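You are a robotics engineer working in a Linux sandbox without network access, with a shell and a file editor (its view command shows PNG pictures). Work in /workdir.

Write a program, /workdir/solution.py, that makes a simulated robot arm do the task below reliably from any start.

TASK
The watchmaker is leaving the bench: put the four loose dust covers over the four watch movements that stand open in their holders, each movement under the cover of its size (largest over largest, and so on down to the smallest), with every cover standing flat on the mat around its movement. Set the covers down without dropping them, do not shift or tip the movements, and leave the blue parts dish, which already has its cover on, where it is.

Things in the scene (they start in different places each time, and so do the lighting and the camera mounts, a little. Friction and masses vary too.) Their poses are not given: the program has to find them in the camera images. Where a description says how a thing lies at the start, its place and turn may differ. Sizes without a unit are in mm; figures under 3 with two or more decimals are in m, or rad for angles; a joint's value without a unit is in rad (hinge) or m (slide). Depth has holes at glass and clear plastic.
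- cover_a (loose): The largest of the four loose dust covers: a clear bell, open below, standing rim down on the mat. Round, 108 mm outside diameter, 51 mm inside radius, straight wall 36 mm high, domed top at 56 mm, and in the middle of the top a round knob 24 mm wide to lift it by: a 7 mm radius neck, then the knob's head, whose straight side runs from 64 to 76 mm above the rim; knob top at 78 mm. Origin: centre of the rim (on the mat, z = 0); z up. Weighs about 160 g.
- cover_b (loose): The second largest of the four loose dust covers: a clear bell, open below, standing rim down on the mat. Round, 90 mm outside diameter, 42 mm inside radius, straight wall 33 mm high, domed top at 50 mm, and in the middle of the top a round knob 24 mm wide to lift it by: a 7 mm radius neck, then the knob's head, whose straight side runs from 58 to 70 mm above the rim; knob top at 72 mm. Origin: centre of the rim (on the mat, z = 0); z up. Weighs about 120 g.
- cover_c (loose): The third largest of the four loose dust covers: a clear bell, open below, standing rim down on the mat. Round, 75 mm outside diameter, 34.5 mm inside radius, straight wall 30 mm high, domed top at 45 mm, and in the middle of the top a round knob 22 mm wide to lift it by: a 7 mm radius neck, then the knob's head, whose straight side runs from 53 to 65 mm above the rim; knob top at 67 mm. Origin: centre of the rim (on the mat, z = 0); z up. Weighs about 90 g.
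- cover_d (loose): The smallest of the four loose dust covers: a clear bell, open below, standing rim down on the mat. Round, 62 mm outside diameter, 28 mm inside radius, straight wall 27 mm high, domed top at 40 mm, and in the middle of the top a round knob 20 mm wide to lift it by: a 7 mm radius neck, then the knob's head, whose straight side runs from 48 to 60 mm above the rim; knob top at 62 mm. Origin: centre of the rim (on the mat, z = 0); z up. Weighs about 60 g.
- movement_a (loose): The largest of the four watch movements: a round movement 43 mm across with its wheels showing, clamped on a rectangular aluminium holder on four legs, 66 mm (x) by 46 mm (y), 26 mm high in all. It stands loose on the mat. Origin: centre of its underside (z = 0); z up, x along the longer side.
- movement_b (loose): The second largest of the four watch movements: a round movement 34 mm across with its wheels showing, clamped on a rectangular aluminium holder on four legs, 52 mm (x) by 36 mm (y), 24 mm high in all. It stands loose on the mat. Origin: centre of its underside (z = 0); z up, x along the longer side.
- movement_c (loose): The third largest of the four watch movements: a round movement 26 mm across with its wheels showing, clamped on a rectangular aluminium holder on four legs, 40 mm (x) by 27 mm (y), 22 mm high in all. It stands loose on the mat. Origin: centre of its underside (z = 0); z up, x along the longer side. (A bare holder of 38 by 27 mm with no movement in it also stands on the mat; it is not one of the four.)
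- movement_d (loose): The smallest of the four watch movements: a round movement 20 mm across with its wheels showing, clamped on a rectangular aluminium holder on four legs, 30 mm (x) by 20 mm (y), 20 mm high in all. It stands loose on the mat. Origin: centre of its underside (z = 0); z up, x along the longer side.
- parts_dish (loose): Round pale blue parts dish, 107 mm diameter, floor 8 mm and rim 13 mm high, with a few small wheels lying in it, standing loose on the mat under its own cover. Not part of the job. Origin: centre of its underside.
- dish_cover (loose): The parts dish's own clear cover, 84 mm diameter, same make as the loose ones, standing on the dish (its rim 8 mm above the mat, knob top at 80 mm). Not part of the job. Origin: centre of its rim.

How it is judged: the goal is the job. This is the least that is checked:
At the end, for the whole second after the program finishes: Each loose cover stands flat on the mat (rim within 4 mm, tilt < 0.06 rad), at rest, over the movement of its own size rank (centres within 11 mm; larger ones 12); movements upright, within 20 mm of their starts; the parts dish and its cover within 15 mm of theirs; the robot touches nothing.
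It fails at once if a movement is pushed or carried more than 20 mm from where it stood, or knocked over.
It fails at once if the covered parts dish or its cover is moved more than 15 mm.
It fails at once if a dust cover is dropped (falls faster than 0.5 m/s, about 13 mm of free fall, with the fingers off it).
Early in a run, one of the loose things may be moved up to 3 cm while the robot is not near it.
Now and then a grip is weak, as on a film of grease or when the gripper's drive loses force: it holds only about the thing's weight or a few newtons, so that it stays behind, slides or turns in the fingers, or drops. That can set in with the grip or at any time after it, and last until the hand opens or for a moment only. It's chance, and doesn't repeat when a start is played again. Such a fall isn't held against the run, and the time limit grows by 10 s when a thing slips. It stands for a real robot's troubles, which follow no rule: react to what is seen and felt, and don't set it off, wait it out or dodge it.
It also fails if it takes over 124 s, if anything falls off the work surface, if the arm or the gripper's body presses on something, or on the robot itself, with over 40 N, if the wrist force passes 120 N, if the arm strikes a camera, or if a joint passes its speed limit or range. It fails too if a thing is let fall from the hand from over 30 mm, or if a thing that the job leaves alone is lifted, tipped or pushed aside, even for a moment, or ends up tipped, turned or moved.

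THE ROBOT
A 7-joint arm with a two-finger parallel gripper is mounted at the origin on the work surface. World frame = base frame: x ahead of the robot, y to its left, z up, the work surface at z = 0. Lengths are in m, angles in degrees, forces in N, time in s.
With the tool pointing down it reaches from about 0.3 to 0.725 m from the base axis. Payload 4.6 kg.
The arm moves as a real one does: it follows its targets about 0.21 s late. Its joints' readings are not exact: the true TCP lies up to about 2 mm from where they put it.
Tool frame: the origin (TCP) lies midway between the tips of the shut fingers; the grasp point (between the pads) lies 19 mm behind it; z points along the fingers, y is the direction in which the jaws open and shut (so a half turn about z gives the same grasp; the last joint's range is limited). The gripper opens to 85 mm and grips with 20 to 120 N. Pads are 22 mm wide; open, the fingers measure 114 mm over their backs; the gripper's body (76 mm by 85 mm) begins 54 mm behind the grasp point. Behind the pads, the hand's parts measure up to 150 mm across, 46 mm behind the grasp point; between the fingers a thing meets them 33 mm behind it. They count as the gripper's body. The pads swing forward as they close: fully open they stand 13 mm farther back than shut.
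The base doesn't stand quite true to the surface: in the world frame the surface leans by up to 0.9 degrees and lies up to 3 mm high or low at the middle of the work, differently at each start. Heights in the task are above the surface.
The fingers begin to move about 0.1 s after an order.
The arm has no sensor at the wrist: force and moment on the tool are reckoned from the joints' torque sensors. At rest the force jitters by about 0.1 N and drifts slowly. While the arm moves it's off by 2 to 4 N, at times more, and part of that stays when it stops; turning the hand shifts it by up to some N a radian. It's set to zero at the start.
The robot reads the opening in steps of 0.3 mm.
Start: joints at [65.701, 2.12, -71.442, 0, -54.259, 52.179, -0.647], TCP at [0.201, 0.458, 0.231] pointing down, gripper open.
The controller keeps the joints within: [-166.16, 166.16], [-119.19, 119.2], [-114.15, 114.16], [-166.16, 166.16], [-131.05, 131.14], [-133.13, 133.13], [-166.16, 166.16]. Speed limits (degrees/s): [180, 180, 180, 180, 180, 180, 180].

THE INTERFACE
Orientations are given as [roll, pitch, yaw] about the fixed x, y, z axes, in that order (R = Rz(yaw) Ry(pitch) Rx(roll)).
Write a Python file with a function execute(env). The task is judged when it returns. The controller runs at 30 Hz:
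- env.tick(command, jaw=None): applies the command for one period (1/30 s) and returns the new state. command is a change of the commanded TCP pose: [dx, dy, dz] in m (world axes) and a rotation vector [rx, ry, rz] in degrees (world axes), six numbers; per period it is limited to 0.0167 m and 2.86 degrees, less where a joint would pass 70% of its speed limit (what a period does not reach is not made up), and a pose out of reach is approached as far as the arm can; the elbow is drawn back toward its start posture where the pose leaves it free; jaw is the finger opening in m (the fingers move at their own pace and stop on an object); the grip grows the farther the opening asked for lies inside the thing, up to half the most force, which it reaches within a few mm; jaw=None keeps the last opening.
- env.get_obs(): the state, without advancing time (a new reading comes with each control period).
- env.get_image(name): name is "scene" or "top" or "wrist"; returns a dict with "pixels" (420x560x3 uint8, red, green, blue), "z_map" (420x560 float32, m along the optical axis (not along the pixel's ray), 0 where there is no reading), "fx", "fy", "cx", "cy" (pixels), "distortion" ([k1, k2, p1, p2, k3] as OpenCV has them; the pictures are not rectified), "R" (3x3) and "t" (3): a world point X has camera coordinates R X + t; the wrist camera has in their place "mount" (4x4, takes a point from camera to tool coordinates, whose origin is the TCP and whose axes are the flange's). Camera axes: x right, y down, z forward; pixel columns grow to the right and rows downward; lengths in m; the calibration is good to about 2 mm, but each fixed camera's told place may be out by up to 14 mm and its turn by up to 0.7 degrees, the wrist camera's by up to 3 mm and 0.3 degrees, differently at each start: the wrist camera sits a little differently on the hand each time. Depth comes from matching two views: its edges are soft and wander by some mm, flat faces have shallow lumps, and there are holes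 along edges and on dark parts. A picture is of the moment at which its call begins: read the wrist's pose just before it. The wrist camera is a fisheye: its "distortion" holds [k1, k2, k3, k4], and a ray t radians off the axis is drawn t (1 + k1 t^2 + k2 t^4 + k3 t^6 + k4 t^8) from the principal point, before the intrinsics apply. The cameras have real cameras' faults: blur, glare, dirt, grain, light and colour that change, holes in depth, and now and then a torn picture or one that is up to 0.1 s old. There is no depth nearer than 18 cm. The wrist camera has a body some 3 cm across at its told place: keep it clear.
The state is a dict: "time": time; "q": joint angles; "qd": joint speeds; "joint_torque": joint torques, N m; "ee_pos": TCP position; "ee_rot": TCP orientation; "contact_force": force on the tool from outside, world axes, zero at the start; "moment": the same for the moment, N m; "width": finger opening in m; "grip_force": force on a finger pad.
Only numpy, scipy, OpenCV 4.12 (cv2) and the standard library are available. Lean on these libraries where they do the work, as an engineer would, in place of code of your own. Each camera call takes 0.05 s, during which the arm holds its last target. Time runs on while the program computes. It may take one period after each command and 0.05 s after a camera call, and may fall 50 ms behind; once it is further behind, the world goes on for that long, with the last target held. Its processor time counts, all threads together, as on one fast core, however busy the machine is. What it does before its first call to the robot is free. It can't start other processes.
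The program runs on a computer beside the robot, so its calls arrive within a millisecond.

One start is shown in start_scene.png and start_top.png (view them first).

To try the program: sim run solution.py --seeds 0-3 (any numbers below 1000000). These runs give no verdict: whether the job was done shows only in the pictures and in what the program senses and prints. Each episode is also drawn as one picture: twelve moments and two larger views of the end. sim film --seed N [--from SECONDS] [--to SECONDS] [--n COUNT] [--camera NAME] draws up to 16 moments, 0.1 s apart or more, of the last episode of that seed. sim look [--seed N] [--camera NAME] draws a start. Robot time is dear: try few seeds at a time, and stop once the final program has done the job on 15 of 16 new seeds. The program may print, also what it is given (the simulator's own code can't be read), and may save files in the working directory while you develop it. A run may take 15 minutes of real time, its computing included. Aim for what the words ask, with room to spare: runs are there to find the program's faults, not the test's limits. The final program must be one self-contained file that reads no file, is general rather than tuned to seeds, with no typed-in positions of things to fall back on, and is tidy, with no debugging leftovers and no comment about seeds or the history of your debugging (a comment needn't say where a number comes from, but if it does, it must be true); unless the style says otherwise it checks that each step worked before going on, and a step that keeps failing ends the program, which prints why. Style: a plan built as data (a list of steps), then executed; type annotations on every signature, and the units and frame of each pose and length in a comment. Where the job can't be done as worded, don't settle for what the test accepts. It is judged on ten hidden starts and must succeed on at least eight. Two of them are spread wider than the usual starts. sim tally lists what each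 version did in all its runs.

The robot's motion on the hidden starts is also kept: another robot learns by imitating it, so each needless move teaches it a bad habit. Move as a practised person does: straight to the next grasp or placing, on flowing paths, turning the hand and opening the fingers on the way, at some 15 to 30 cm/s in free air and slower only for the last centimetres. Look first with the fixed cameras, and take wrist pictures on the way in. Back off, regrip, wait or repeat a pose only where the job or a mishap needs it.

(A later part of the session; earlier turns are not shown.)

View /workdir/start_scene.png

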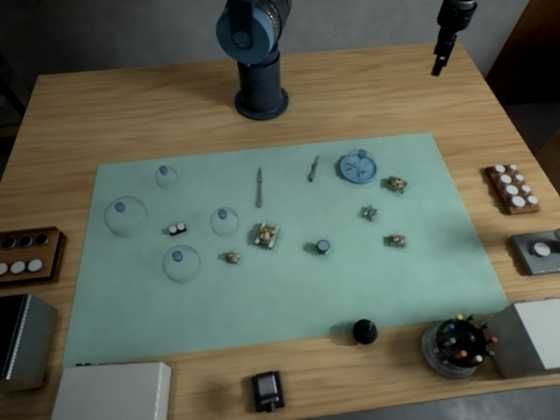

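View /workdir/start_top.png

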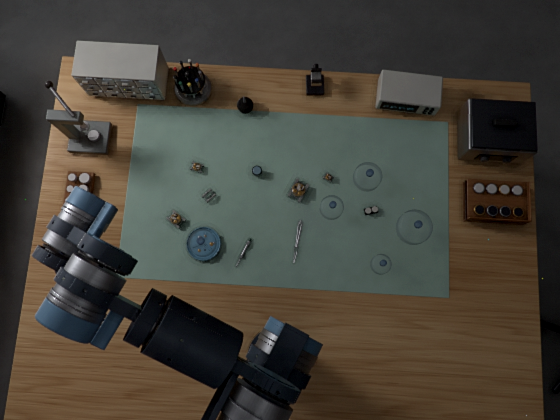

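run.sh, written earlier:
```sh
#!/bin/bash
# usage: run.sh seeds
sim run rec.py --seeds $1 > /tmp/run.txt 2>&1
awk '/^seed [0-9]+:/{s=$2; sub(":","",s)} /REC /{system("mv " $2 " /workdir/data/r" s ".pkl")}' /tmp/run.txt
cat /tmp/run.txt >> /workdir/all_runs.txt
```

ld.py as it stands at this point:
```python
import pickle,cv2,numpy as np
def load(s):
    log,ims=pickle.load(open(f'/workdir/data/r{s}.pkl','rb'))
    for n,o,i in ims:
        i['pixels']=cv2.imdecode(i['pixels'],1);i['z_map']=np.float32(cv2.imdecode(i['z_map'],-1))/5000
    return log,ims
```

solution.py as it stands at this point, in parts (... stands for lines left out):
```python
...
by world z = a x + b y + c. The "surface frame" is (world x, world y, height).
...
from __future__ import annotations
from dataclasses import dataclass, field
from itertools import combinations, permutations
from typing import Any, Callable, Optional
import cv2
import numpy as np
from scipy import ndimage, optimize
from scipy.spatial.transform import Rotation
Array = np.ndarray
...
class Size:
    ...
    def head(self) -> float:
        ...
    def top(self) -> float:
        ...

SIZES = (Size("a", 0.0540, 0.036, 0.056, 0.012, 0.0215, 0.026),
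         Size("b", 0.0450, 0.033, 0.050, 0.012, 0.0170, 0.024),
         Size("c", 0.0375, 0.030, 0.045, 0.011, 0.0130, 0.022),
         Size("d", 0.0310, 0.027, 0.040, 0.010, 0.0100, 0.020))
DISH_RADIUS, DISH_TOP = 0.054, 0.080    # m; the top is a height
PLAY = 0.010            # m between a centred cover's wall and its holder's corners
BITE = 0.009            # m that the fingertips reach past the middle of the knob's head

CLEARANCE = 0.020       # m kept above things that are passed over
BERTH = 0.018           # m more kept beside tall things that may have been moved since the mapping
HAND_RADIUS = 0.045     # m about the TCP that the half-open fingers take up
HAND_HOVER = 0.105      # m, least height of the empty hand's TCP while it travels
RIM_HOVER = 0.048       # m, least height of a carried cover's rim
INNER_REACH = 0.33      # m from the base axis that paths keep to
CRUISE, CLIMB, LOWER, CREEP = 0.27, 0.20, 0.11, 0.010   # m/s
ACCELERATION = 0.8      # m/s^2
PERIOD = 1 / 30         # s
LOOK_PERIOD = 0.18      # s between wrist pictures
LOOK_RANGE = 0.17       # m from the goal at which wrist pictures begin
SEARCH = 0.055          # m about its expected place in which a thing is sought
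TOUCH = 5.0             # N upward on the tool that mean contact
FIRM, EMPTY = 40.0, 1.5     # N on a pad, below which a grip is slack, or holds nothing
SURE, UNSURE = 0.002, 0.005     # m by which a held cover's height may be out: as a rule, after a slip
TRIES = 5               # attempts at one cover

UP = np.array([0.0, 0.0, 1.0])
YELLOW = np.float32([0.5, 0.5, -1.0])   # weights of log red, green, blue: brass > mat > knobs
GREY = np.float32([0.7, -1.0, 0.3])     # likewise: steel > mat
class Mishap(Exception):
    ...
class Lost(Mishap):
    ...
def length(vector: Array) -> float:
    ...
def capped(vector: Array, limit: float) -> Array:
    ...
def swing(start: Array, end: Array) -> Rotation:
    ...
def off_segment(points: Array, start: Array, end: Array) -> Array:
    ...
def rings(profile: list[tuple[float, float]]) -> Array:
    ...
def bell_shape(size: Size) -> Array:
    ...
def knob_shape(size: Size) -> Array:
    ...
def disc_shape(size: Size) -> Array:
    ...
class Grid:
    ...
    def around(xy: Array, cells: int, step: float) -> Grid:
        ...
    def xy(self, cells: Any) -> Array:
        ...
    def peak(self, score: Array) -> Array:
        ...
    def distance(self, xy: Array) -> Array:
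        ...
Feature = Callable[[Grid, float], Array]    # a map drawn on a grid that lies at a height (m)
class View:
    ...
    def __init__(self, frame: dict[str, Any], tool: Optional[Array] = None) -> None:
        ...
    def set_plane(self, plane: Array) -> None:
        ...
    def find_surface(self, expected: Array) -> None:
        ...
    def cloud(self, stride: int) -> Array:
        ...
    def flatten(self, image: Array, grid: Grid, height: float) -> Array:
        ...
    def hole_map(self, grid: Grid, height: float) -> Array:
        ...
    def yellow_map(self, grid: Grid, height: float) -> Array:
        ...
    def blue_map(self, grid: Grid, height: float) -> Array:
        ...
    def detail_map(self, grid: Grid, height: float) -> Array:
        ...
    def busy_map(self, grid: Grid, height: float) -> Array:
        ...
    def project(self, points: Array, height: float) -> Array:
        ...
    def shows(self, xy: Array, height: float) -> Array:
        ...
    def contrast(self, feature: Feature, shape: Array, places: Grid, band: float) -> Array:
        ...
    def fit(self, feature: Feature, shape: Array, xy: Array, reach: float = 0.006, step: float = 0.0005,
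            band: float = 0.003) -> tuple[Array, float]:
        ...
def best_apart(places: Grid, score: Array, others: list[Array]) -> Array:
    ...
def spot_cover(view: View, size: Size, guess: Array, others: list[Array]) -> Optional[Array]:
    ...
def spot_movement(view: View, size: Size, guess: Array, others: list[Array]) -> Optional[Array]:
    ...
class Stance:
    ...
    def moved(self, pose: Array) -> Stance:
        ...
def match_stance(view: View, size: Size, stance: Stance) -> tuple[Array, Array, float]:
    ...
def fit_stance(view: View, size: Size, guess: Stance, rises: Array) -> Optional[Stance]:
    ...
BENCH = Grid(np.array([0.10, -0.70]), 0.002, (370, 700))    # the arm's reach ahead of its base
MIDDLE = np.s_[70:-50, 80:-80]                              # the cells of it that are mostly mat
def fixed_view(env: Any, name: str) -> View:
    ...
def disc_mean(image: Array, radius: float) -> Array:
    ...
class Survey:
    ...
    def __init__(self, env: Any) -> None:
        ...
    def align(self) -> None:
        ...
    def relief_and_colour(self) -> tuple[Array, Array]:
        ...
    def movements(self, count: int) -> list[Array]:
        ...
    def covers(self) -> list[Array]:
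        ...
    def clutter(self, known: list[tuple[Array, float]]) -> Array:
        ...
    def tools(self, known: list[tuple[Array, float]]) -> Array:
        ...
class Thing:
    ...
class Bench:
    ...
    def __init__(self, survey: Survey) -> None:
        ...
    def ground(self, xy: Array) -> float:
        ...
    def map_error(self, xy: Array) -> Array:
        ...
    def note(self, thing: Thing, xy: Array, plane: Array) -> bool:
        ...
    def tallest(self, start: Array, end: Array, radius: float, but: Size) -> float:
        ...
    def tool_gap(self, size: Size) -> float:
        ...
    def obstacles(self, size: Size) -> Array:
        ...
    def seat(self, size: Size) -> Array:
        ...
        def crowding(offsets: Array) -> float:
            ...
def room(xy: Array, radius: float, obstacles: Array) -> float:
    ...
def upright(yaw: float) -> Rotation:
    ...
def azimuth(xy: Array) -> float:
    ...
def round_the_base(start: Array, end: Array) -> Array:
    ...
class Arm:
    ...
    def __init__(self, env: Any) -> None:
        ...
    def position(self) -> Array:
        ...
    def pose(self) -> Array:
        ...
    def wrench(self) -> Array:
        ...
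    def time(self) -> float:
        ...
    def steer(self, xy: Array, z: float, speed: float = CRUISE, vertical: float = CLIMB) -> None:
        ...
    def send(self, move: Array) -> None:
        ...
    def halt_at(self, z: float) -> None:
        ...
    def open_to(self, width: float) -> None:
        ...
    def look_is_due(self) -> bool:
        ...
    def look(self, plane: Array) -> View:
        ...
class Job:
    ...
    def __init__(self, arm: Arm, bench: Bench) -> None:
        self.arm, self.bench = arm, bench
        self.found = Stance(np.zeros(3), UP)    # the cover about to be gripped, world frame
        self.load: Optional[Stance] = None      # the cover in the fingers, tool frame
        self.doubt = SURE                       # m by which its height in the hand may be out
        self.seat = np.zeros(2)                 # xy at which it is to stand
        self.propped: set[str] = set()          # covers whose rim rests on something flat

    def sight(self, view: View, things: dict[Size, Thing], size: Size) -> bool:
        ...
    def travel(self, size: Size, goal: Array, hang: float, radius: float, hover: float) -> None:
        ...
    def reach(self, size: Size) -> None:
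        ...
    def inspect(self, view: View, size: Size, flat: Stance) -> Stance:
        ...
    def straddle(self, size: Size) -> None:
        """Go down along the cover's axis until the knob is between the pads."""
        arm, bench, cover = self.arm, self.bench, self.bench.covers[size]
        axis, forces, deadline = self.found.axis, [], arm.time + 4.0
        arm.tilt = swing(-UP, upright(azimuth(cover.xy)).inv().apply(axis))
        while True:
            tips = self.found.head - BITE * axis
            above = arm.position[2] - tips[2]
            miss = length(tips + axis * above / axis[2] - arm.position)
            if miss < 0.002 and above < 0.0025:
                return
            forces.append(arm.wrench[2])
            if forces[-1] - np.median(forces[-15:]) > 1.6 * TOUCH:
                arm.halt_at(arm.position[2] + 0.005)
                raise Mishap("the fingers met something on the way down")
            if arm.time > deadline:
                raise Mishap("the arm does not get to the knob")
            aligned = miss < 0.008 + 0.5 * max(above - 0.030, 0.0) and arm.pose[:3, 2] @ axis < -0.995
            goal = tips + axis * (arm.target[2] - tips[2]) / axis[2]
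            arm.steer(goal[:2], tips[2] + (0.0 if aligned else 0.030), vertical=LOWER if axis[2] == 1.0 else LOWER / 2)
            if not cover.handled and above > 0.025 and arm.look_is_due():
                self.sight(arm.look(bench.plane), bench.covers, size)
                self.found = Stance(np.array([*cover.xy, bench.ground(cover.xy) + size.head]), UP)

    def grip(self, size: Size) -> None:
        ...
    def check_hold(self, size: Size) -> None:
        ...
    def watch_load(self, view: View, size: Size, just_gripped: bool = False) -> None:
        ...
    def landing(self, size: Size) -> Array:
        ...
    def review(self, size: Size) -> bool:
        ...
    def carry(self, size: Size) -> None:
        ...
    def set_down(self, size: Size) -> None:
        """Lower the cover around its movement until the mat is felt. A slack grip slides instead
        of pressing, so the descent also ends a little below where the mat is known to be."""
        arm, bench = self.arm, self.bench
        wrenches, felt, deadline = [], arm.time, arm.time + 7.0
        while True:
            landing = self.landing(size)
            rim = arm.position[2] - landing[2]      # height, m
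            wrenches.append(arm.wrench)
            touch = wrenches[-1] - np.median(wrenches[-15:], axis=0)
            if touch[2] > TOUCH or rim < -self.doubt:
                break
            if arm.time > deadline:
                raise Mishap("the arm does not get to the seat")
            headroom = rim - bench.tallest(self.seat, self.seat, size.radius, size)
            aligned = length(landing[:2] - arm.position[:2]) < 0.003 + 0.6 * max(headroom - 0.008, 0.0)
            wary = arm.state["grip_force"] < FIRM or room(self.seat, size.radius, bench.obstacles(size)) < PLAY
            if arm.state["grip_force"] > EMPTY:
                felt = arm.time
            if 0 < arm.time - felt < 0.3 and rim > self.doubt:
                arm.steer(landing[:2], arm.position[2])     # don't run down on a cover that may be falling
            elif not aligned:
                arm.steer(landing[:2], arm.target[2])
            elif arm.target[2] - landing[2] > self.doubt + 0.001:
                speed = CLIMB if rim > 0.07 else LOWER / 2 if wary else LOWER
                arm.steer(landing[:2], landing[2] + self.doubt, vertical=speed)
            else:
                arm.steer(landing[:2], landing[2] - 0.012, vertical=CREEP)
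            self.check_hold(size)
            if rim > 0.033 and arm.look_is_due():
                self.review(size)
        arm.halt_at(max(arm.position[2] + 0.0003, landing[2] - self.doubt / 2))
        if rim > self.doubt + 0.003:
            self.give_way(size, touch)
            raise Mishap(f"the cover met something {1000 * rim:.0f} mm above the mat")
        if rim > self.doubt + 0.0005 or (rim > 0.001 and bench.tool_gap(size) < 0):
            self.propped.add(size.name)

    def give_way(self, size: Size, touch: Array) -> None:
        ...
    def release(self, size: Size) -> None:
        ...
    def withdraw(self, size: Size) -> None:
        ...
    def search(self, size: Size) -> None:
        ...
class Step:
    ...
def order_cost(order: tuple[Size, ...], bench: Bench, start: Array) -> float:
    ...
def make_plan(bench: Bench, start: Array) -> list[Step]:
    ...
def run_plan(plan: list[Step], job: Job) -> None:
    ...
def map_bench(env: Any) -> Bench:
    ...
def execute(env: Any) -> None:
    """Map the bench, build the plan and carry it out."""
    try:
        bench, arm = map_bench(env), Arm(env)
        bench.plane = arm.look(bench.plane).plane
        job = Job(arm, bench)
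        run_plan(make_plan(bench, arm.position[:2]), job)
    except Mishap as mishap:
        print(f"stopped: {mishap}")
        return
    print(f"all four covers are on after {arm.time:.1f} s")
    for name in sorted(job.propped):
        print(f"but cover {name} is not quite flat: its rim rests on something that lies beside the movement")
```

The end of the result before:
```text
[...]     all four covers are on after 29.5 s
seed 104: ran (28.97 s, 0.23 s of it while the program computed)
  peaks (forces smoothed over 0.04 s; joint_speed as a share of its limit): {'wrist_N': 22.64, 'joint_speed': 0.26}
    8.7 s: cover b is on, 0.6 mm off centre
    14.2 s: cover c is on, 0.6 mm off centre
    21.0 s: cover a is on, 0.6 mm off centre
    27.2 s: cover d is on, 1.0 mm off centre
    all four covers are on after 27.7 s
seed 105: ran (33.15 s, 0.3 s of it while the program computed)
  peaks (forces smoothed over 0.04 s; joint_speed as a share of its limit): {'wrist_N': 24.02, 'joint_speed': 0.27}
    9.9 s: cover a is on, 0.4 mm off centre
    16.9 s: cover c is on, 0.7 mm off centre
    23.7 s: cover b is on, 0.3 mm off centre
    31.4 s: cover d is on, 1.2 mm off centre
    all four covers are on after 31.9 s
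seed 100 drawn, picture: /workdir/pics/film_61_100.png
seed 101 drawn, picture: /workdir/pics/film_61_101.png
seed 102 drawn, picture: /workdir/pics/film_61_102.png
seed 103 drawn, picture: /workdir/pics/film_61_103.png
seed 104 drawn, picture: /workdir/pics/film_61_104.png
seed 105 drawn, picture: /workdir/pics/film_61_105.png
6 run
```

```bash
cd /workdir; sim film --seed 101 --from 13.6 --to 15.6 --n 4 --camera wrist; sim film --seed 102 --from 12.2 --to 14.1 --n 4 --camera wrist; ls -t pics | head -3; sim tally
```

View /workdir/pics/film_61_101.png

View /workdir/pics/film_61_102.png

```text
picture: /workdir/pics/part_0_101.png
picture: /workdir/pics/part_1_102.png
part_1_102.png
part_0_101.png
film_61_105.png
version 1, cap.py: 2 runs, on seeds 0-1; peak wrist force 0 N, highest fall 0 mm, largest shift of a thing to be left alone 0 mm
version 2, cap.py: 38 runs, on seeds 2-39; peak wrist force 0 N, highest fall 0 mm, largest shift of a thing to be left alone 0 mm
version 3, explore.py: 1 runs, on seeds 11; peak wrist force 1 N, highest fall 0 mm, largest shift of a thing to be left alone 0 mm
version 4, rec.py: 1 runs, on seeds 11; peak wrist force 32 N, highest fall 0 mm, largest shift of a thing to be left alone 0 mm
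version 5, rec.py: 11 runs, on seeds 12,22,27,31,40-45; peak wrist force 39 N, highest fall 0 mm, largest shift of a thing to be left alone 0 mm
version 6, rec.py: 1 runs, on seeds 43; peak wrist force 111 N, highest fall 49 mm, largest shift of a thing to be left alone 5 mm
version 7, rec.py: 1 runs, on seeds 45; peak wrist force 26 N, highest fall 77 mm, largest shift of a thing to be left alone 6 mm
version 8, solution.py as it stands: 6 runs, on seeds 100-105; peak wrist force 26 N, highest fall 0 mm, largest shift of a thing to be left alone 0 mm
```

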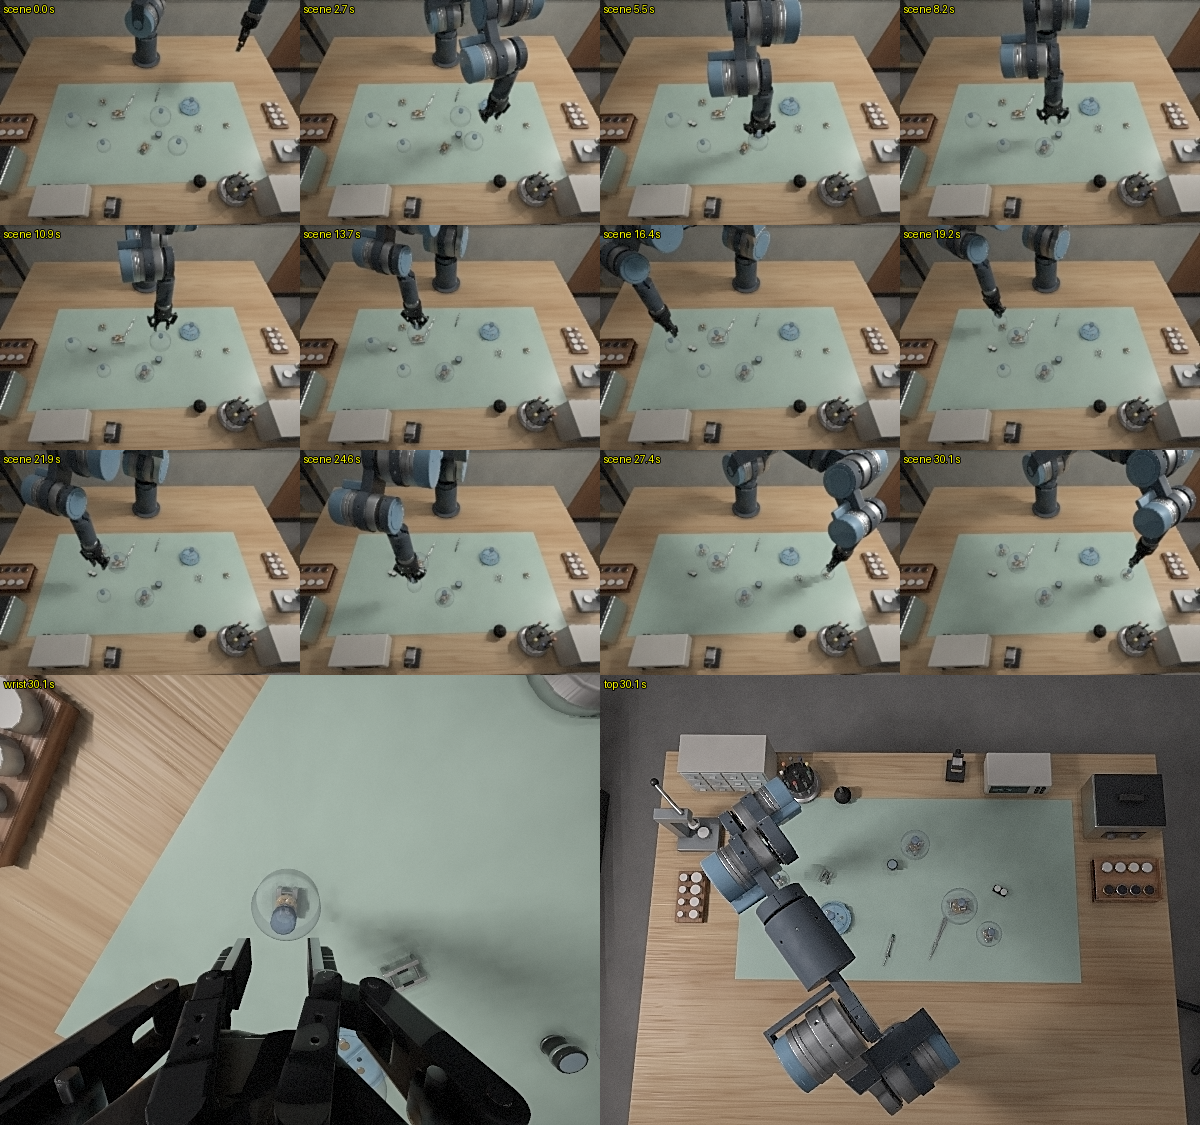

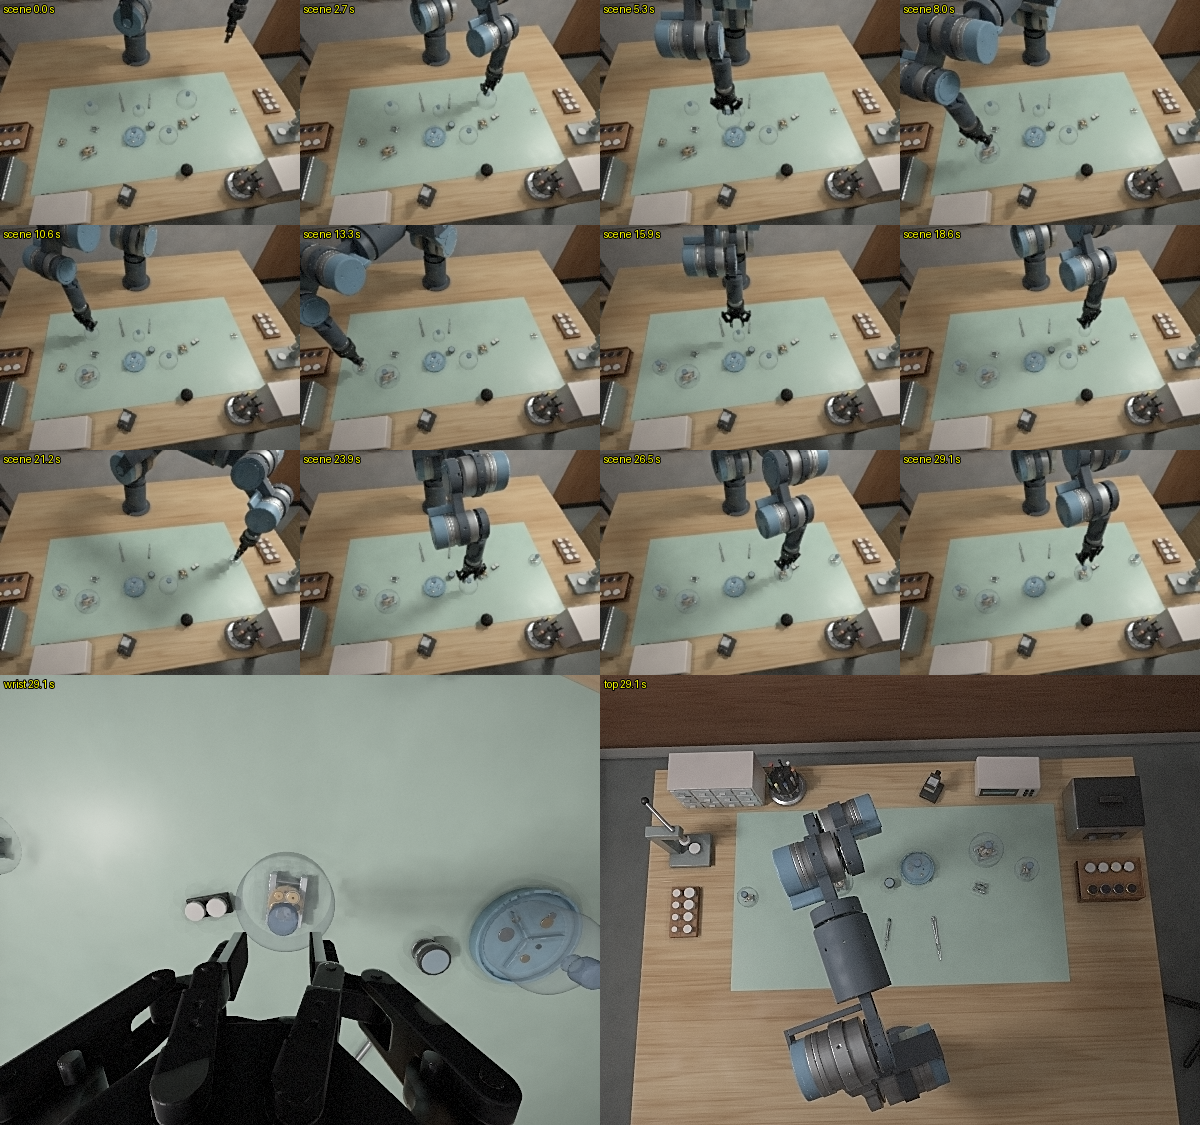

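```bash
cd /workdir; echo '[]' > faults.json; sed -i 's/^def init/_h=sol.Arm.halt_at\ndef ha(s,z):\n    f=sys._getframe(1).f_locals\n    if "rim" in f: print("TOUCH",round(s.time,2),round(f["rim"],4),f["touch"].round(1),JOB[0].doubt)\n    _h(s,z)\nsol.Arm.halt_at=ha\ndef init/' rec.py; ./run.sh 102; grep -v "REC\|printed" /tmp/run.txt; python3 - <<'E'
import pickle,numpy as np
for s in (12,22,27,31,40,41,42,43,44,45,102):
    log,_=pickle.load(open(f'/workdir/data/r{s}.pkl','rb'))
    f=np.array([o['contact_force'][2] for _,_,o in log]);z=np.array([o['ee_pos'][2] for _,_,o in log])
    d=[f[i]-np.median(f[i-14:i+1]) for i in range(15,len(f)-8) if z[i+1]<z[i]-.0003 and f[i-14:i+4].max()<9]
    print(s,np.round(np.std(d),2),np.sort(d)[-4:].round(1))
E
```

```text
seed 102: ran (30.18 s, 0.55 s of it while the program computed)
  peaks (forces smoothed over 0.04 s; joint_speed as a share of its limit): {'wrist_N': 23.99, 'joint_speed': 0.29}
    TOUCH 7.08 0.0004 [-0.9  0.3  9.3  0.   0.2  0. ] 0.002
    7.6 s: cover a is on, 0.9 mm off centre
    TOUCH 13.82 -0.0018 [-1.   1.  10.9  0.3  0.2  0. ] 0.002
    14.4 s: cover c is on, 3.3 mm off centre
    TOUCH 21.51 0.0006 [-2.4 -1.8 10.5 -0.3  0.3  0. ] 0.002
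    22.0 s: cover d is on, 1.3 mm off centre
    TOUCH 27.51 0.0002 [-2.  -0.8 12.5 -0.2  0.5 -0. ] 0.002
    28.0 s: cover b is on, 1.0 mm off centre
    all four covers are on after 28.5 s
seed 102 drawn, picture: /workdir/pics/film_62_102.png
1 run
12 0.7 [1.9 2.2 2.3 2.4]
22 0.83 [2.2 2.3 2.8 3.7]
27 0.77 [2.1 2.2 2.2 2.5]
31 0.8 [2.3 2.7 2.7 2.7]
40 0.85 [2.7 2.8 3.1 3.2]
41 0.83 [2.5 2.6 2.7 3.3]
42 0.8 [2.3 2.3 2.6 2.8]
43 0.84 [2.7 2.8 2.8 3.5]
44 0.79 [2.1 2.2 2.6 3.2]
45 0.91 [3.1 3.5 3.5 3.5]
102 0.77 [2.1 2.2 2.4 2.6]
```

```bash
cd /workdir; python3 - <<'E'
from ld import *
from solution import *
log,ims=load(102);T=[];z=SIZES[2]
for n,o,i in ims:
    if n=='wrist' and 8.5<o['time']<14.5:
        tool=np.eye(4);tool[:3,:3]=Rotation.from_euler('xyz',o['ee_rot'],degrees=True).as_matrix();tool[:3,3]=o['ee_pos']
        v=View(i,tool);v.find_surface(np.zeros(3));g=v.plane@[*o['ee_pos'][:2],1]
        r=''
        if o['grip_force']>1:
            v.set_plane(np.zeros(3));a,b,c=match_stance(v,z,Stance(o['ee_pos']+[0,0,.009],UP));r=((a-o['ee_pos'][:2])@tool[:2,:2]*1000).round(1),((b-o['ee_pos'][:2])@tool[:2,:2]*1000).round(1),round(c,2)
        print(round(o['time'],2),o['ee_pos'].round(4),o['ee_rot'].round(1),round(g,4),round(o['grip_force']),r)
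        T.append(i['pixels'][...,::-1])
cv2.imwrite('pics/w.png',np.hstack([T[-4],T[-2],T[-1]]))
for c,j,o in log:
    if 13.55<o['time']<14.15: print(round(o['time'],2),o['ee_pos'].round(4),o['contact_force'].round(1),round(o['width'],4),round(o['grip_force']))
E
```

View /workdir/pics/w.png

```text
8.66 [ 0.4688 -0.2792  0.0979] [ 1.80e+02 -1.00e-01 -3.09e+01] -0.0088 0 
8.84 [ 0.4308 -0.2771  0.0977] [180.   -0.  -32.8] -0.0089 0 
9.03 [ 0.4048 -0.2754  0.0973] [180.   -0.  -34.3] -0.0089 0 
9.21 [ 0.3938 -0.275   0.0966] [180.  -0. -35.] -0.0089 0 
9.39 [ 0.3905 -0.2755  0.0951] [180.   -0.  -35.2] -0.0089 0 
9.57 [ 0.3894 -0.2756  0.0856] [180.   -0.  -35.3] -0.0089 0 
9.76 [ 0.3892 -0.2757  0.0697] [180.   -0.  -35.3] -0.0088 0 
10.44 [ 0.3892 -0.2757  0.0416] [180.   -0.  -35.3] -0.0087 20 (array([ 0.2, -0. ]), array([0.1, 0. ]), 0.51)
11.43 [ 0.4441 -0.317   0.0909] [ 1.80e+02 -1.00e-01 -3.55e+01] -0.0091 59 (array([-0.1, -0.1]), array([-0.1, -0.1]), 0.52)
11.61 [ 0.4788 -0.3433  0.091 ] [180.   -0.  -35.6] -0.0093 22 (array([-0.2, -0.1]), array([-0.2, -0.1]), 0.52)
11.79 [ 0.5127 -0.3689  0.091 ] [180.   -0.  -35.7] -0.0094 20 (array([-0.1, -0.1]), array([-0.1, -0.1]), 0.53)
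11.97 [ 0.5416 -0.3911  0.0906] [ 1.80e+02 -1.00e-01 -3.58e+01] -0.0095 20 (array([-0. , -0.1]), array([-0. , -0.1]), 0.52)
12.16 [ 0.5587 -0.4054  0.0899] [ 1.80e+02 -1.00e-01 -3.59e+01] -0.0096 20 (array([ 0.2, -0. ]), array([ 0.2, -0. ]), 0.52)
12.34 [ 0.5644 -0.4104  0.0881] [ 1.8e+02 -1.0e-01 -3.6e+01] -0.0096 20 (array([ 0.2, -0.1]), array([ 0.2, -0.1]), 0.52)
12.53 [ 0.5658 -0.4116  0.0819] [ 1.8e+02 -1.0e-01 -3.6e+01] -0.0096 20 (array([ 0.2, -0.1]), array([ 0.2, -0.1]), 0.52)
12.71 [ 0.566  -0.4119  0.0732] [ 1.80e+02 -1.00e-01 -3.61e+01] -0.0096 20 (array([ 0.2, -0.1]), array([ 0.2, -0.1]), 0.52)
14.36 [ 0.5657 -0.4118  0.0527] [180.    0.  -36.1] -0.0094 0 
13.56 [ 0.566  -0.412   0.0415] [0.1 1.7 1.4] 0.0206 20
13.59 [ 0.566  -0.412   0.0411] [-0.1  1.7  0.9] 0.0206 20
13.62 [ 0.5661 -0.412   0.0408] [-0.3  1.8  3.5] 0.0206 20
13.66 [ 0.5661 -0.4121  0.0405] [-0.6  1.2  3.5] 0.0209 20
13.69 [ 0.5662 -0.4121  0.0403] [-0.3  1.   3.5] 0.0209 20
13.72 [ 0.5662 -0.4121  0.0399] [-0.2  1.1  3.5] 0.0209 20
13.76 [ 0.5662 -0.4121  0.0396] [0.  1.1 3.3] 0.0209 20
13.79 [ 0.5662 -0.4121  0.0392] [0.3 1.  5.8] 0.0209 21
13.82 [ 0.5662 -0.4121  0.039 ] [-0.9  2.2 12.6] 0.0209 22
13.86 [ 0.5663 -0.4122  0.039 ] [-1.4  2.4 14. ] 0.0209 21
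13.89 [ 0.5664 -0.4123  0.039 ] [-1.1  2.5 13.8] 0.0209 20
13.93 [ 0.5665 -0.4123  0.039 ] [-1.1  2.3 13.9] 0.0209 20
13.96 [ 0.5665 -0.4123  0.039 ] [-1.1  2.2 13.8] 0.0209 20
13.99 [ 0.5664 -0.4123  0.039 ] [-0.   0.7  3.3] 0.0245 1
14.03 [ 0.5664 -0.4123  0.0389] [0.2 1.2 1.3] 0.0294 0
14.06 [ 0.5664 -0.4123  0.0389] [0.4 1.  1.6] 0.0343 0
14.09 [ 0.5664 -0.4123  0.0389] [0.3 1.  1.2] 0.036 0
14.12 [ 0.5663 -0.4122  0.0389] [0.6 1.2 1.2] 0.036 0
```

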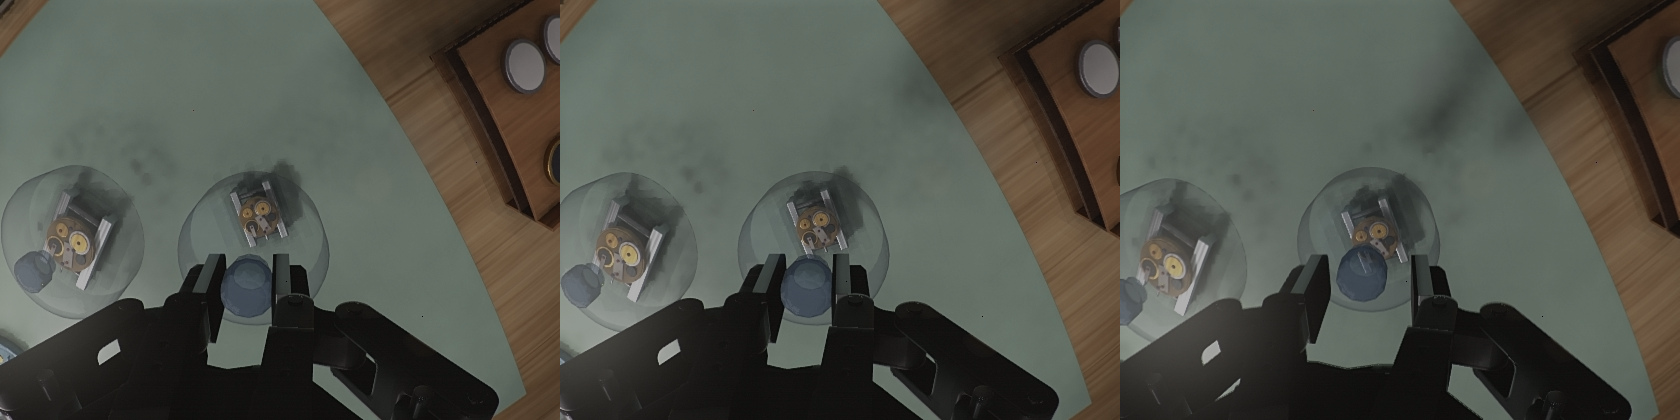

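```bash
cd /workdir; python3 - <<'E'
s=open('solution.py').read()
def rep(a,b):
    global s
    assert s.count(a)==1,a
    s=s.replace(a,b)
rep("BITE = 0.009 ","BITE = 0.008 ")
rep("TOUCH = 5.0 ","TOUCH = 7.0 ")
rep("> 1.6 * TOUCH:","> TOUCH:")
rep("""            if touch[2] > TOUCH or rim < -self.doubt:
""","""            slack = arm.state["grip_force"] < FIRM
            if touch[2] > TOUCH or rim < -self.doubt * (0.3 if slack else 1.0):
""")
rep("""wary = arm.state["grip_force"] < FIRM or room""","wary = slack or room")
rep("arm.halt_at(max(arm.position[2] + 0.0003, landing[2] - self.doubt / 2))","arm.halt_at(max(arm.position[2], landing[2]) + 0.0004)")
rep("self.propped.add(size.name)","self.propped[size.name] = rim")
rep("        self.propped: set[str] = set()          # covers whose rim rests on something flat","        self.propped: dict[str, float] = {}     # covers that touched down early, and at what height, m")
rep("""    for name in sorted(job.propped):
        print(f"but cover {name} is not quite flat: its rim rests on something that lies beside the movement")
""","""    for name, height in job.propped.items():
        print(f"but cover {name} may not be flat: it touched down {1000 * height:.1f} mm above the mat, "
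              "as on a tool that lies beside the movement")
""")
open('solution.py','w').write(s)
E
sed -n '/^class Job/,$p' solution.py; awk 'length>120' solution.py
```

```text
class Job:
    """The steps of the plan. Each checks its own result and raises Mishap if it failed."""

    def __init__(self, arm: Arm, bench: Bench) -> None:
        self.arm, self.bench = arm, bench
        self.found = Stance(np.zeros(3), UP)    # the cover about to be gripped, world frame
        self.load: Optional[Stance] = None      # the cover in the fingers, tool frame
        self.doubt = SURE                       # m by which its height in the hand may be out
        self.seat = np.zeros(2)                 # xy at which it is to stand
        self.propped: dict[str, float] = {}     # covers that touched down early, and at what height, m

    def sight(self, view: View, things: dict[Size, Thing], size: Size) -> bool:
        """Look for one of the covers or movements in a wrist picture; True if it is confirmed."""
        bench, thing = self.bench, things[size]
        if not view.shows(thing.xy, size.height):
            return False
        others = [other.xy for other in things.values() if other is not thing]
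        spot = spot_cover if things is bench.covers else spot_movement
        xy = spot(view, size, thing.xy, others + [bench.dish + bench.map_error(bench.dish)])
        return xy is not None and bench.note(thing, xy, view.plane)

    def travel(self, size: Size, goal: Array, hang: float, radius: float, hover: float) -> None:
        """One control period on the way to an xy with a load that hangs so far (m) below the TCP
        and has this radius (m); it keeps above the hover height (m) and clear of all things."""
        arm, bench = self.arm, self.bench
        here, heading = arm.position[:2], round_the_base(arm.target[:2], goal)
        height = max(hover, bench.tallest(here, goal, radius + min(0.015, length(goal - here)), size) + CLEARANCE)
        next_up = bench.tallest(here, here + capped(heading - here, 0.06), radius, size)
        clear = arm.position[2] - hang - bench.ground(here) > min(max(hover - 0.035, next_up - 0.005), height - 0.010)
        z = bench.ground(arm.target[:2]) + hang + height
        glide = (arm.target[2] - z) / (length(goal - arm.target[:2]) / CRUISE + 0.1)
        arm.steer(heading, z, CRUISE if clear else 0.0, CLIMB if glide < 0 else float(np.clip(glide, 0.03, CLIMB)))

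    def reach(self, size: Size) -> None:
        """Bring the open hand to just above the cover, and confirm where it stands."""
        arm, bench, cover = self.arm, self.bench, self.bench.covers[size]
        cover.sighting, confirmed = None, False
        deadline = arm.time + length(cover.xy - arm.position[:2]) / CRUISE + 3.5
        while not (confirmed and length(cover.xy - arm.position[:2]) < (0.004 if cover.handled else 0.030)):
            if arm.time > deadline:
                raise Lost("the cover is not where it was expected")
            if arm.position[2] - bench.ground(arm.position[:2]) > DISH_TOP:
                arm.jaw, arm.tilt = 2 * size.knob + 0.022, Rotation.identity()
            self.travel(size, cover.xy, 0.0, HAND_RADIUS, HAND_HOVER + CLEARANCE * cover.handled)
            if length(cover.xy - arm.position[:2]) < LOOK_RANGE and arm.look_is_due():
                view = arm.look(bench.plane)
                confirmed = self.sight(view, bench.covers, size)
        stance = Stance(np.array([*cover.xy, size.head]), UP)
        if cover.handled:
            stance = self.inspect(view, size, stance)
        self.found = Stance(stance.head + bench.ground(cover.xy) * UP, stance.axis)

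    def inspect(self, view: View, size: Size, flat: Stance) -> Stance:
        """Surface-frame stance of a cover after a mishap, given the one it would have if flat."""
        by_knob, by_bell, outline = match_stance(view, size, flat)
        if outline > 0.3 and length(by_knob - by_bell) < 0.0025:
            movement = self.bench.movements[size]
            self.bench.covers[size].placed = movement.measured and length(by_knob - movement.xy) < 0.7 * PLAY
            return flat
        return fit_stance(view, size, flat, np.arange(0.0, 0.031, 0.003)) or flat

    def straddle(self, size: Size) -> None:
        """Go down along the cover's axis until the knob is between the pads."""
        arm, bench, cover = self.arm, self.bench, self.bench.covers[size]
        axis, forces, deadline = self.found.axis, [], arm.time + 4.0
        arm.tilt = swing(-UP, upright(azimuth(cover.xy)).inv().apply(axis))
        while True:
            tips = self.found.head - BITE * axis
            above = arm.position[2] - tips[2]
            miss = length(tips + axis * above / axis[2] - arm.position)
            if miss < 0.002 and above < 0.0025:
                return
            forces.append(arm.wrench[2])
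            if forces[-1] - np.median(forces[-15:]) > TOUCH:
                arm.halt_at(arm.position[2] + 0.005)
                raise Mishap("the fingers met something on the way down")
            if arm.time > deadline:
                raise Mishap("the arm does not get to the knob")
            aligned = miss < 0.008 + 0.5 * max(above - 0.030, 0.0) and arm.pose[:3, 2] @ axis < -0.995
            goal = tips + axis * (arm.target[2] - tips[2]) / axis[2]
            arm.steer(goal[:2], tips[2] + (0.0 if aligned else 0.030), vertical=LOWER if axis[2] == 1.0 else LOWER / 2)
            if not cover.handled and above > 0.025 and arm.look_is_due():
                self.sight(arm.look(bench.plane), bench.covers, size)
                self.found = Stance(np.array([*cover.xy, bench.ground(cover.xy) + size.head]), UP)

    def grip(self, size: Size) -> None:
        """Close the fingers on the knob, and measure where it sits between them."""
        arm = self.arm
        self.bench.covers[size].handled = True
        arm.jaw, deadline = 2 * size.knob - 0.009, arm.time + 0.8
        while arm.time < deadline and (arm.state["grip_force"] < EMPTY or arm.state["width"] > 2 * size.knob + 0.0007):
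            arm.steer(arm.target[:2], arm.target[2])
        if abs(arm.state["width"] - 2 * size.knob) > 0.005:
            arm.open_to(2 * size.knob + 0.022)
            raise Mishap("the fingers did not close on the knob")
        self.load = self.found.moved(np.linalg.inv(arm.pose))
        self.doubt = SURE if self.found.axis[2] == 1.0 else UNSURE
        self.watch_load(arm.look(self.bench.plane), size, just_gripped=True)

    def check_hold(self, size: Size) -> None:
        """Follow the held cover on the map; stop and raise Mishap if it has left the fingers."""
        arm = self.arm
        squeeze = 2 * size.knob - arm.state["width"]    # m; the pads give by some 3 mm
        if squeeze > 0.0075 or (squeeze > 0.004 and arm.state["grip_force"] < EMPTY):
            arm.jaw, self.load = 2 * size.knob + 0.014, None
            arm.halt_at(arm.position[2] + 0.010)
            raise Mishap("the cover has slipped out of the fingers")
        self.bench.covers[size].xy = arm.position[:2]

    def watch_load(self, view: View, size: Size, just_gripped: bool = False) -> None:
        """Measure the held cover's place in the hand. If it has slid or turned, the hand tilts
        so as to hold it level."""
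        surface = view.plane
        view.set_plane(np.zeros(3))
        stance = self.load.moved(view.tool)
        by_knob, by_bell, outline = match_stance(view, size, stance)
        seen = Stance(np.array([*by_knob, stance.head[2]]), stance.axis)
        changed = length(by_knob - stance.head[:2]) > 0.002 or length(by_knob - by_bell) > 0.003
        if outline > 0 and just_gripped and self.doubt == SURE:
            stance = seen
        elif outline > 0 and (changed or just_gripped):
            if shifted := fit_stance(view, size, seen, np.arange(-0.012, 0.007, 0.003)):
                stance, self.doubt = shifted, UNSURE
        view.set_plane(surface)
        stance = stance.moved(np.linalg.inv(view.tool))
        axis = stance.axis * [1, 0, 1]      # the pads don't let it lean along tool y
        self.load = Stance(stance.head, axis / length(axis))
        self.arm.tilt = swing(self.load.axis, -UP)

    def landing(self, size: Size) -> Array:
        """The TCP (world frame, m) at which the held cover stands on its seat."""
        rim = (upright(azimuth(self.seat)) * self.arm.tilt).apply(self.load.head - size.head * self.load.axis)
        return np.array([*self.seat, self.bench.ground(self.seat)]) - rim

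    def review(self, size: Size) -> bool:
        """Take a wrist picture to update the held cover's place and its seat; True if its
        movement is confirmed."""
        bench = self.bench
        view = self.arm.look(bench.plane)
        self.watch_load(view, size)
        confirmed = self.sight(view, bench.movements, size)
        for other, movement in bench.movements.items():
            if other != size and not bench.covers[other].placed and length(movement.xy - self.seat) < 0.12:
                self.sight(view, bench.movements, other)
        self.seat = bench.seat(size)
        return confirmed

    def carry(self, size: Size) -> None:
        """Lift the cover and take it to just above its movement."""
        arm, bench = self.arm, self.bench
        bench.movements[size].sighting, confirmed = None, False
        self.seat = bench.seat(size)
        deadline = arm.time + length(self.seat - arm.position[:2]) / CRUISE + 4.5
        while True:
            landing = self.landing(size)
            distance = length(landing[:2] - arm.position[:2])
            if confirmed and distance < 0.020:
                return
            if arm.time > deadline:
                raise Lost("the movement is not where it was expected")
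            self.travel(size, landing[:2], landing[2] - bench.ground(self.seat), size.radius, RIM_HOVER)
            self.check_hold(size)
            if (distance < LOOK_RANGE or arm.state["grip_force"] < FIRM) and arm.look_is_due():
                confirmed = self.review(size)

    def set_down(self, size: Size) -> None:
        """Lower the cover around its movement until the mat is felt. A slack grip slides instead
        of pressing, so the descent also ends a little below where the mat is known to be."""
        arm, bench = self.arm, self.bench
        wrenches, felt, deadline = [], arm.time, arm.time + 7.0
        while True:
            landing = self.landing(size)
            rim = arm.position[2] - landing[2]      # height, m
            wrenches.append(arm.wrench)
            touch = wrenches[-1] - np.median(wrenches[-15:], axis=0)
            slack = arm.state["grip_force"] < FIRM
            if touch[2] > TOUCH or rim < -self.doubt * (0.3 if slack else 1.0):
                break
            if arm.time > deadline:
                raise Mishap("the arm does not get to the seat")
            headroom = rim - bench.tallest(self.seat, self.seat, size.radius, size)
            aligned = length(landing[:2] - arm.position[:2]) < 0.003 + 0.6 * max(headroom - 0.008, 0.0)
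            wary = slack or room(self.seat, size.radius, bench.obstacles(size)) < PLAY
            if arm.state["grip_force"] > EMPTY:
                felt = arm.time
            if 0 < arm.time - felt < 0.3 and rim > self.doubt:
                arm.steer(landing[:2], arm.position[2])     # don't run down on a cover that may be falling
            elif not aligned:
                arm.steer(landing[:2], arm.target[2])
            elif arm.target[2] - landing[2] > self.doubt + 0.001:
                speed = CLIMB if rim > 0.07 else LOWER / 2 if wary else LOWER
                arm.steer(landing[:2], landing[2] + self.doubt, vertical=speed)
            else:
                arm.steer(landing[:2], landing[2] - 0.012, vertical=CREEP)
            self.check_hold(size)
            if rim > 0.033 and arm.look_is_due():
                self.review(size)
        arm.halt_at(max(arm.position[2], landing[2]) + 0.0004)
        if rim > self.doubt + 0.003:
            self.give_way(size, touch)
            raise Mishap(f"the cover met something {1000 * rim:.0f} mm above the mat")
        if rim > self.doubt + 0.0005 or (rim > 0.001 and bench.tool_gap(size) < 0):
            self.propped[size.name] = rim

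    def give_way(self, size: Size, touch: Array) -> None:
        """Move the seat after the rim met something with this wrench (N, N m, world axes): back
        toward the movement if that was its own holder, else away from the contact."""
        depth = self.load.head[2] + size.head   # of the rim below the TCP, m
        side = np.array([-touch[4] - depth * touch[0], touch[3] - depth * touch[1]])
        side /= max(length(side), 1e-9)
        on_holder = (self.seat - self.bench.movements[size].xy) @ side < -PLAY / 2
        self.bench.covers[size].nudge += side * (0.0025 if on_holder else -0.004)

    def release(self, size: Size) -> None:
        """Let go, rise off the knob, and see that the cover stands around its movement."""
        arm, bench, cover = self.arm, self.bench, self.bench.covers[size]
        self.load = None
        arm.open_to(2 * size.knob + 0.014)
        ground, deadline = bench.ground(self.seat), arm.time + 1.2
        while arm.time < deadline:
            arm.steer(arm.target[:2], ground + HAND_HOVER)
            if arm.position[2] - ground > size.head and arm.look_is_due():
                xy = spot_cover(arm.look(bench.plane), size, self.seat, [])
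                miss = np.inf if xy is None else length(xy - bench.movements[size].xy)
                if miss < PLAY + 0.001:
                    cover.xy, cover.placed = xy, True
                    print(f"{arm.time:.1f} s: cover {size.name} is on, {1000 * miss:.1f} mm off centre")
                    return
        raise Mishap("the cover is not seen around its movement")

    def withdraw(self, size: Size) -> None:
        """Come to rest clear above the cover."""
        arm = self.arm
        z, deadline = self.bench.ground(arm.target[:2]) + size.top + 2 * CLEARANCE, arm.time + 2.0
        while arm.position[2] < z - 0.003:
            if arm.time > deadline:
                raise Mishap("the hand does not rise")
            arm.steer(arm.target[:2], z)

    def search(self, size: Size) -> None:
        """Draw back out of the scene camera's way and map a lost thing anew: the movement if its
        cover is in the fingers, else the cover."""
        arm, bench = self.arm, self.bench
        aside, deadline = capped(arm.position[:2], INNER_REACH + 0.02), arm.time + 4.0
        while length(arm.position - [*aside, 0.22]) > 0.005 and arm.time < deadline:
            arm.steer(aside, 0.22, CRUISE if arm.position[2] > 0.17 else 0.0)
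        survey = Survey(arm.env)
        if self.load:
            uncovered = [s for s in SIZES if not bench.covers[s].placed]
            thing, xy = bench.movements[size], survey.movements(len(uncovered))[uncovered.index(size)]
        else:
            thing, xy = bench.covers[size], survey.covers()[SIZES.index(size)]
        bench.errors.pop(thing, None)
        thing.mapped, thing.xy, thing.measured = xy, xy + bench.map_error(xy), False


# ---------------------------------------------------------------- the plan

@dataclass(frozen=True)
class Step:
    """One entry of the plan: a method of Job, and the size that it is done for."""
    action: Callable[[Job, Size], None]
    size: Size


def order_cost(order: tuple[Size, ...], bench: Bench, start: Array) -> float:
    """Empty-handed way (m) from the start xy through the covers in this order, plus penalties."""
    standing = {size: cover.xy for size, cover in bench.covers.items()}
    cost = 0.0
    for size in order:
        source, home = standing.pop(size), bench.movements[size].xy
        cost += length(source - start)
        for other, xy in standing.items():
            if off_segment(xy, source, home) < size.radius + other.radius + BERTH:
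                cost += 0.15    # has to be lifted over another cover
            in_the_way = order.index(other) > order.index(size) or other.radius > size.radius
            if in_the_way and length(xy - home) < size.radius + other.radius + 2 * PLAY:
                cost += 1.0     # is seated close to a loose cover, or to a taller one that crowds the fingers
        standing[size] = start = home
    return cost


def make_plan(bench: Bench, start: Array) -> list[Step]:
    """The steps of the whole job, for a TCP that starts at this xy."""
    order = min(permutations(SIZES), key=lambda sizes: order_cost(sizes, bench, start))
    actions = (Job.reach, Job.straddle, Job.grip, Job.carry, Job.set_down, Job.release)
    return [Step(action, size) for size in order for action in actions] + [Step(Job.withdraw, order[-1])]


def run_plan(plan: list[Step], job: Job) -> None:
    """Carry out the steps. After a mishap, go back to where that cover's steps can start again."""
    remaining, failures = list(plan), dict.fromkeys(SIZES, 0)
    while remaining:
        step = remaining.pop(0)
        try:
            if step.action is Job.withdraw or not job.bench.covers[step.size].placed:
                step.action(job, step.size)
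        except Mishap as mishap:
            print(f"{job.arm.time:.1f} s: cover {step.size.name}, {step.action.__name__}: {mishap}")
            failures[step.size] += 1
            if failures[step.size] == TRIES:
                raise Mishap(f"cover {step.size.name} failed {TRIES} times, last because {mishap}") from mishap
            remaining = plan[plan.index(Step(Job.carry if job.load else Job.reach, step.size)):]
            if isinstance(mishap, Lost):
                remaining.insert(0, Step(Job.search, step.size))


def map_bench(env: Any) -> Bench:
    """The first map of the bench, tried anew if the pictures don't show everything."""
    for _ in range(TRIES):
        try:
            return Bench(Survey(env))
        except Mishap as mishap:
            print(f"mapping: {mishap}")
    raise Mishap("the bench could not be mapped")


def execute(env: Any) -> None:
    """Map the bench, build the plan and carry it out."""
    try:
        bench, arm = map_bench(env), Arm(env)
        bench.plane = arm.look(bench.plane).plane
        job = Job(arm, bench)
        run_plan(make_plan(bench, arm.position[:2]), job)
    except Mishap as mishap:
        print(f"stopped: {mishap}")
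        return
    print(f"all four covers are on after {arm.time:.1f} s")
    for name, height in job.propped.items():
        print(f"but cover {name} may not be flat: it touched down {1000 * height:.1f} mm above the mat, "
              "as on a tool that lies beside the movement")
```

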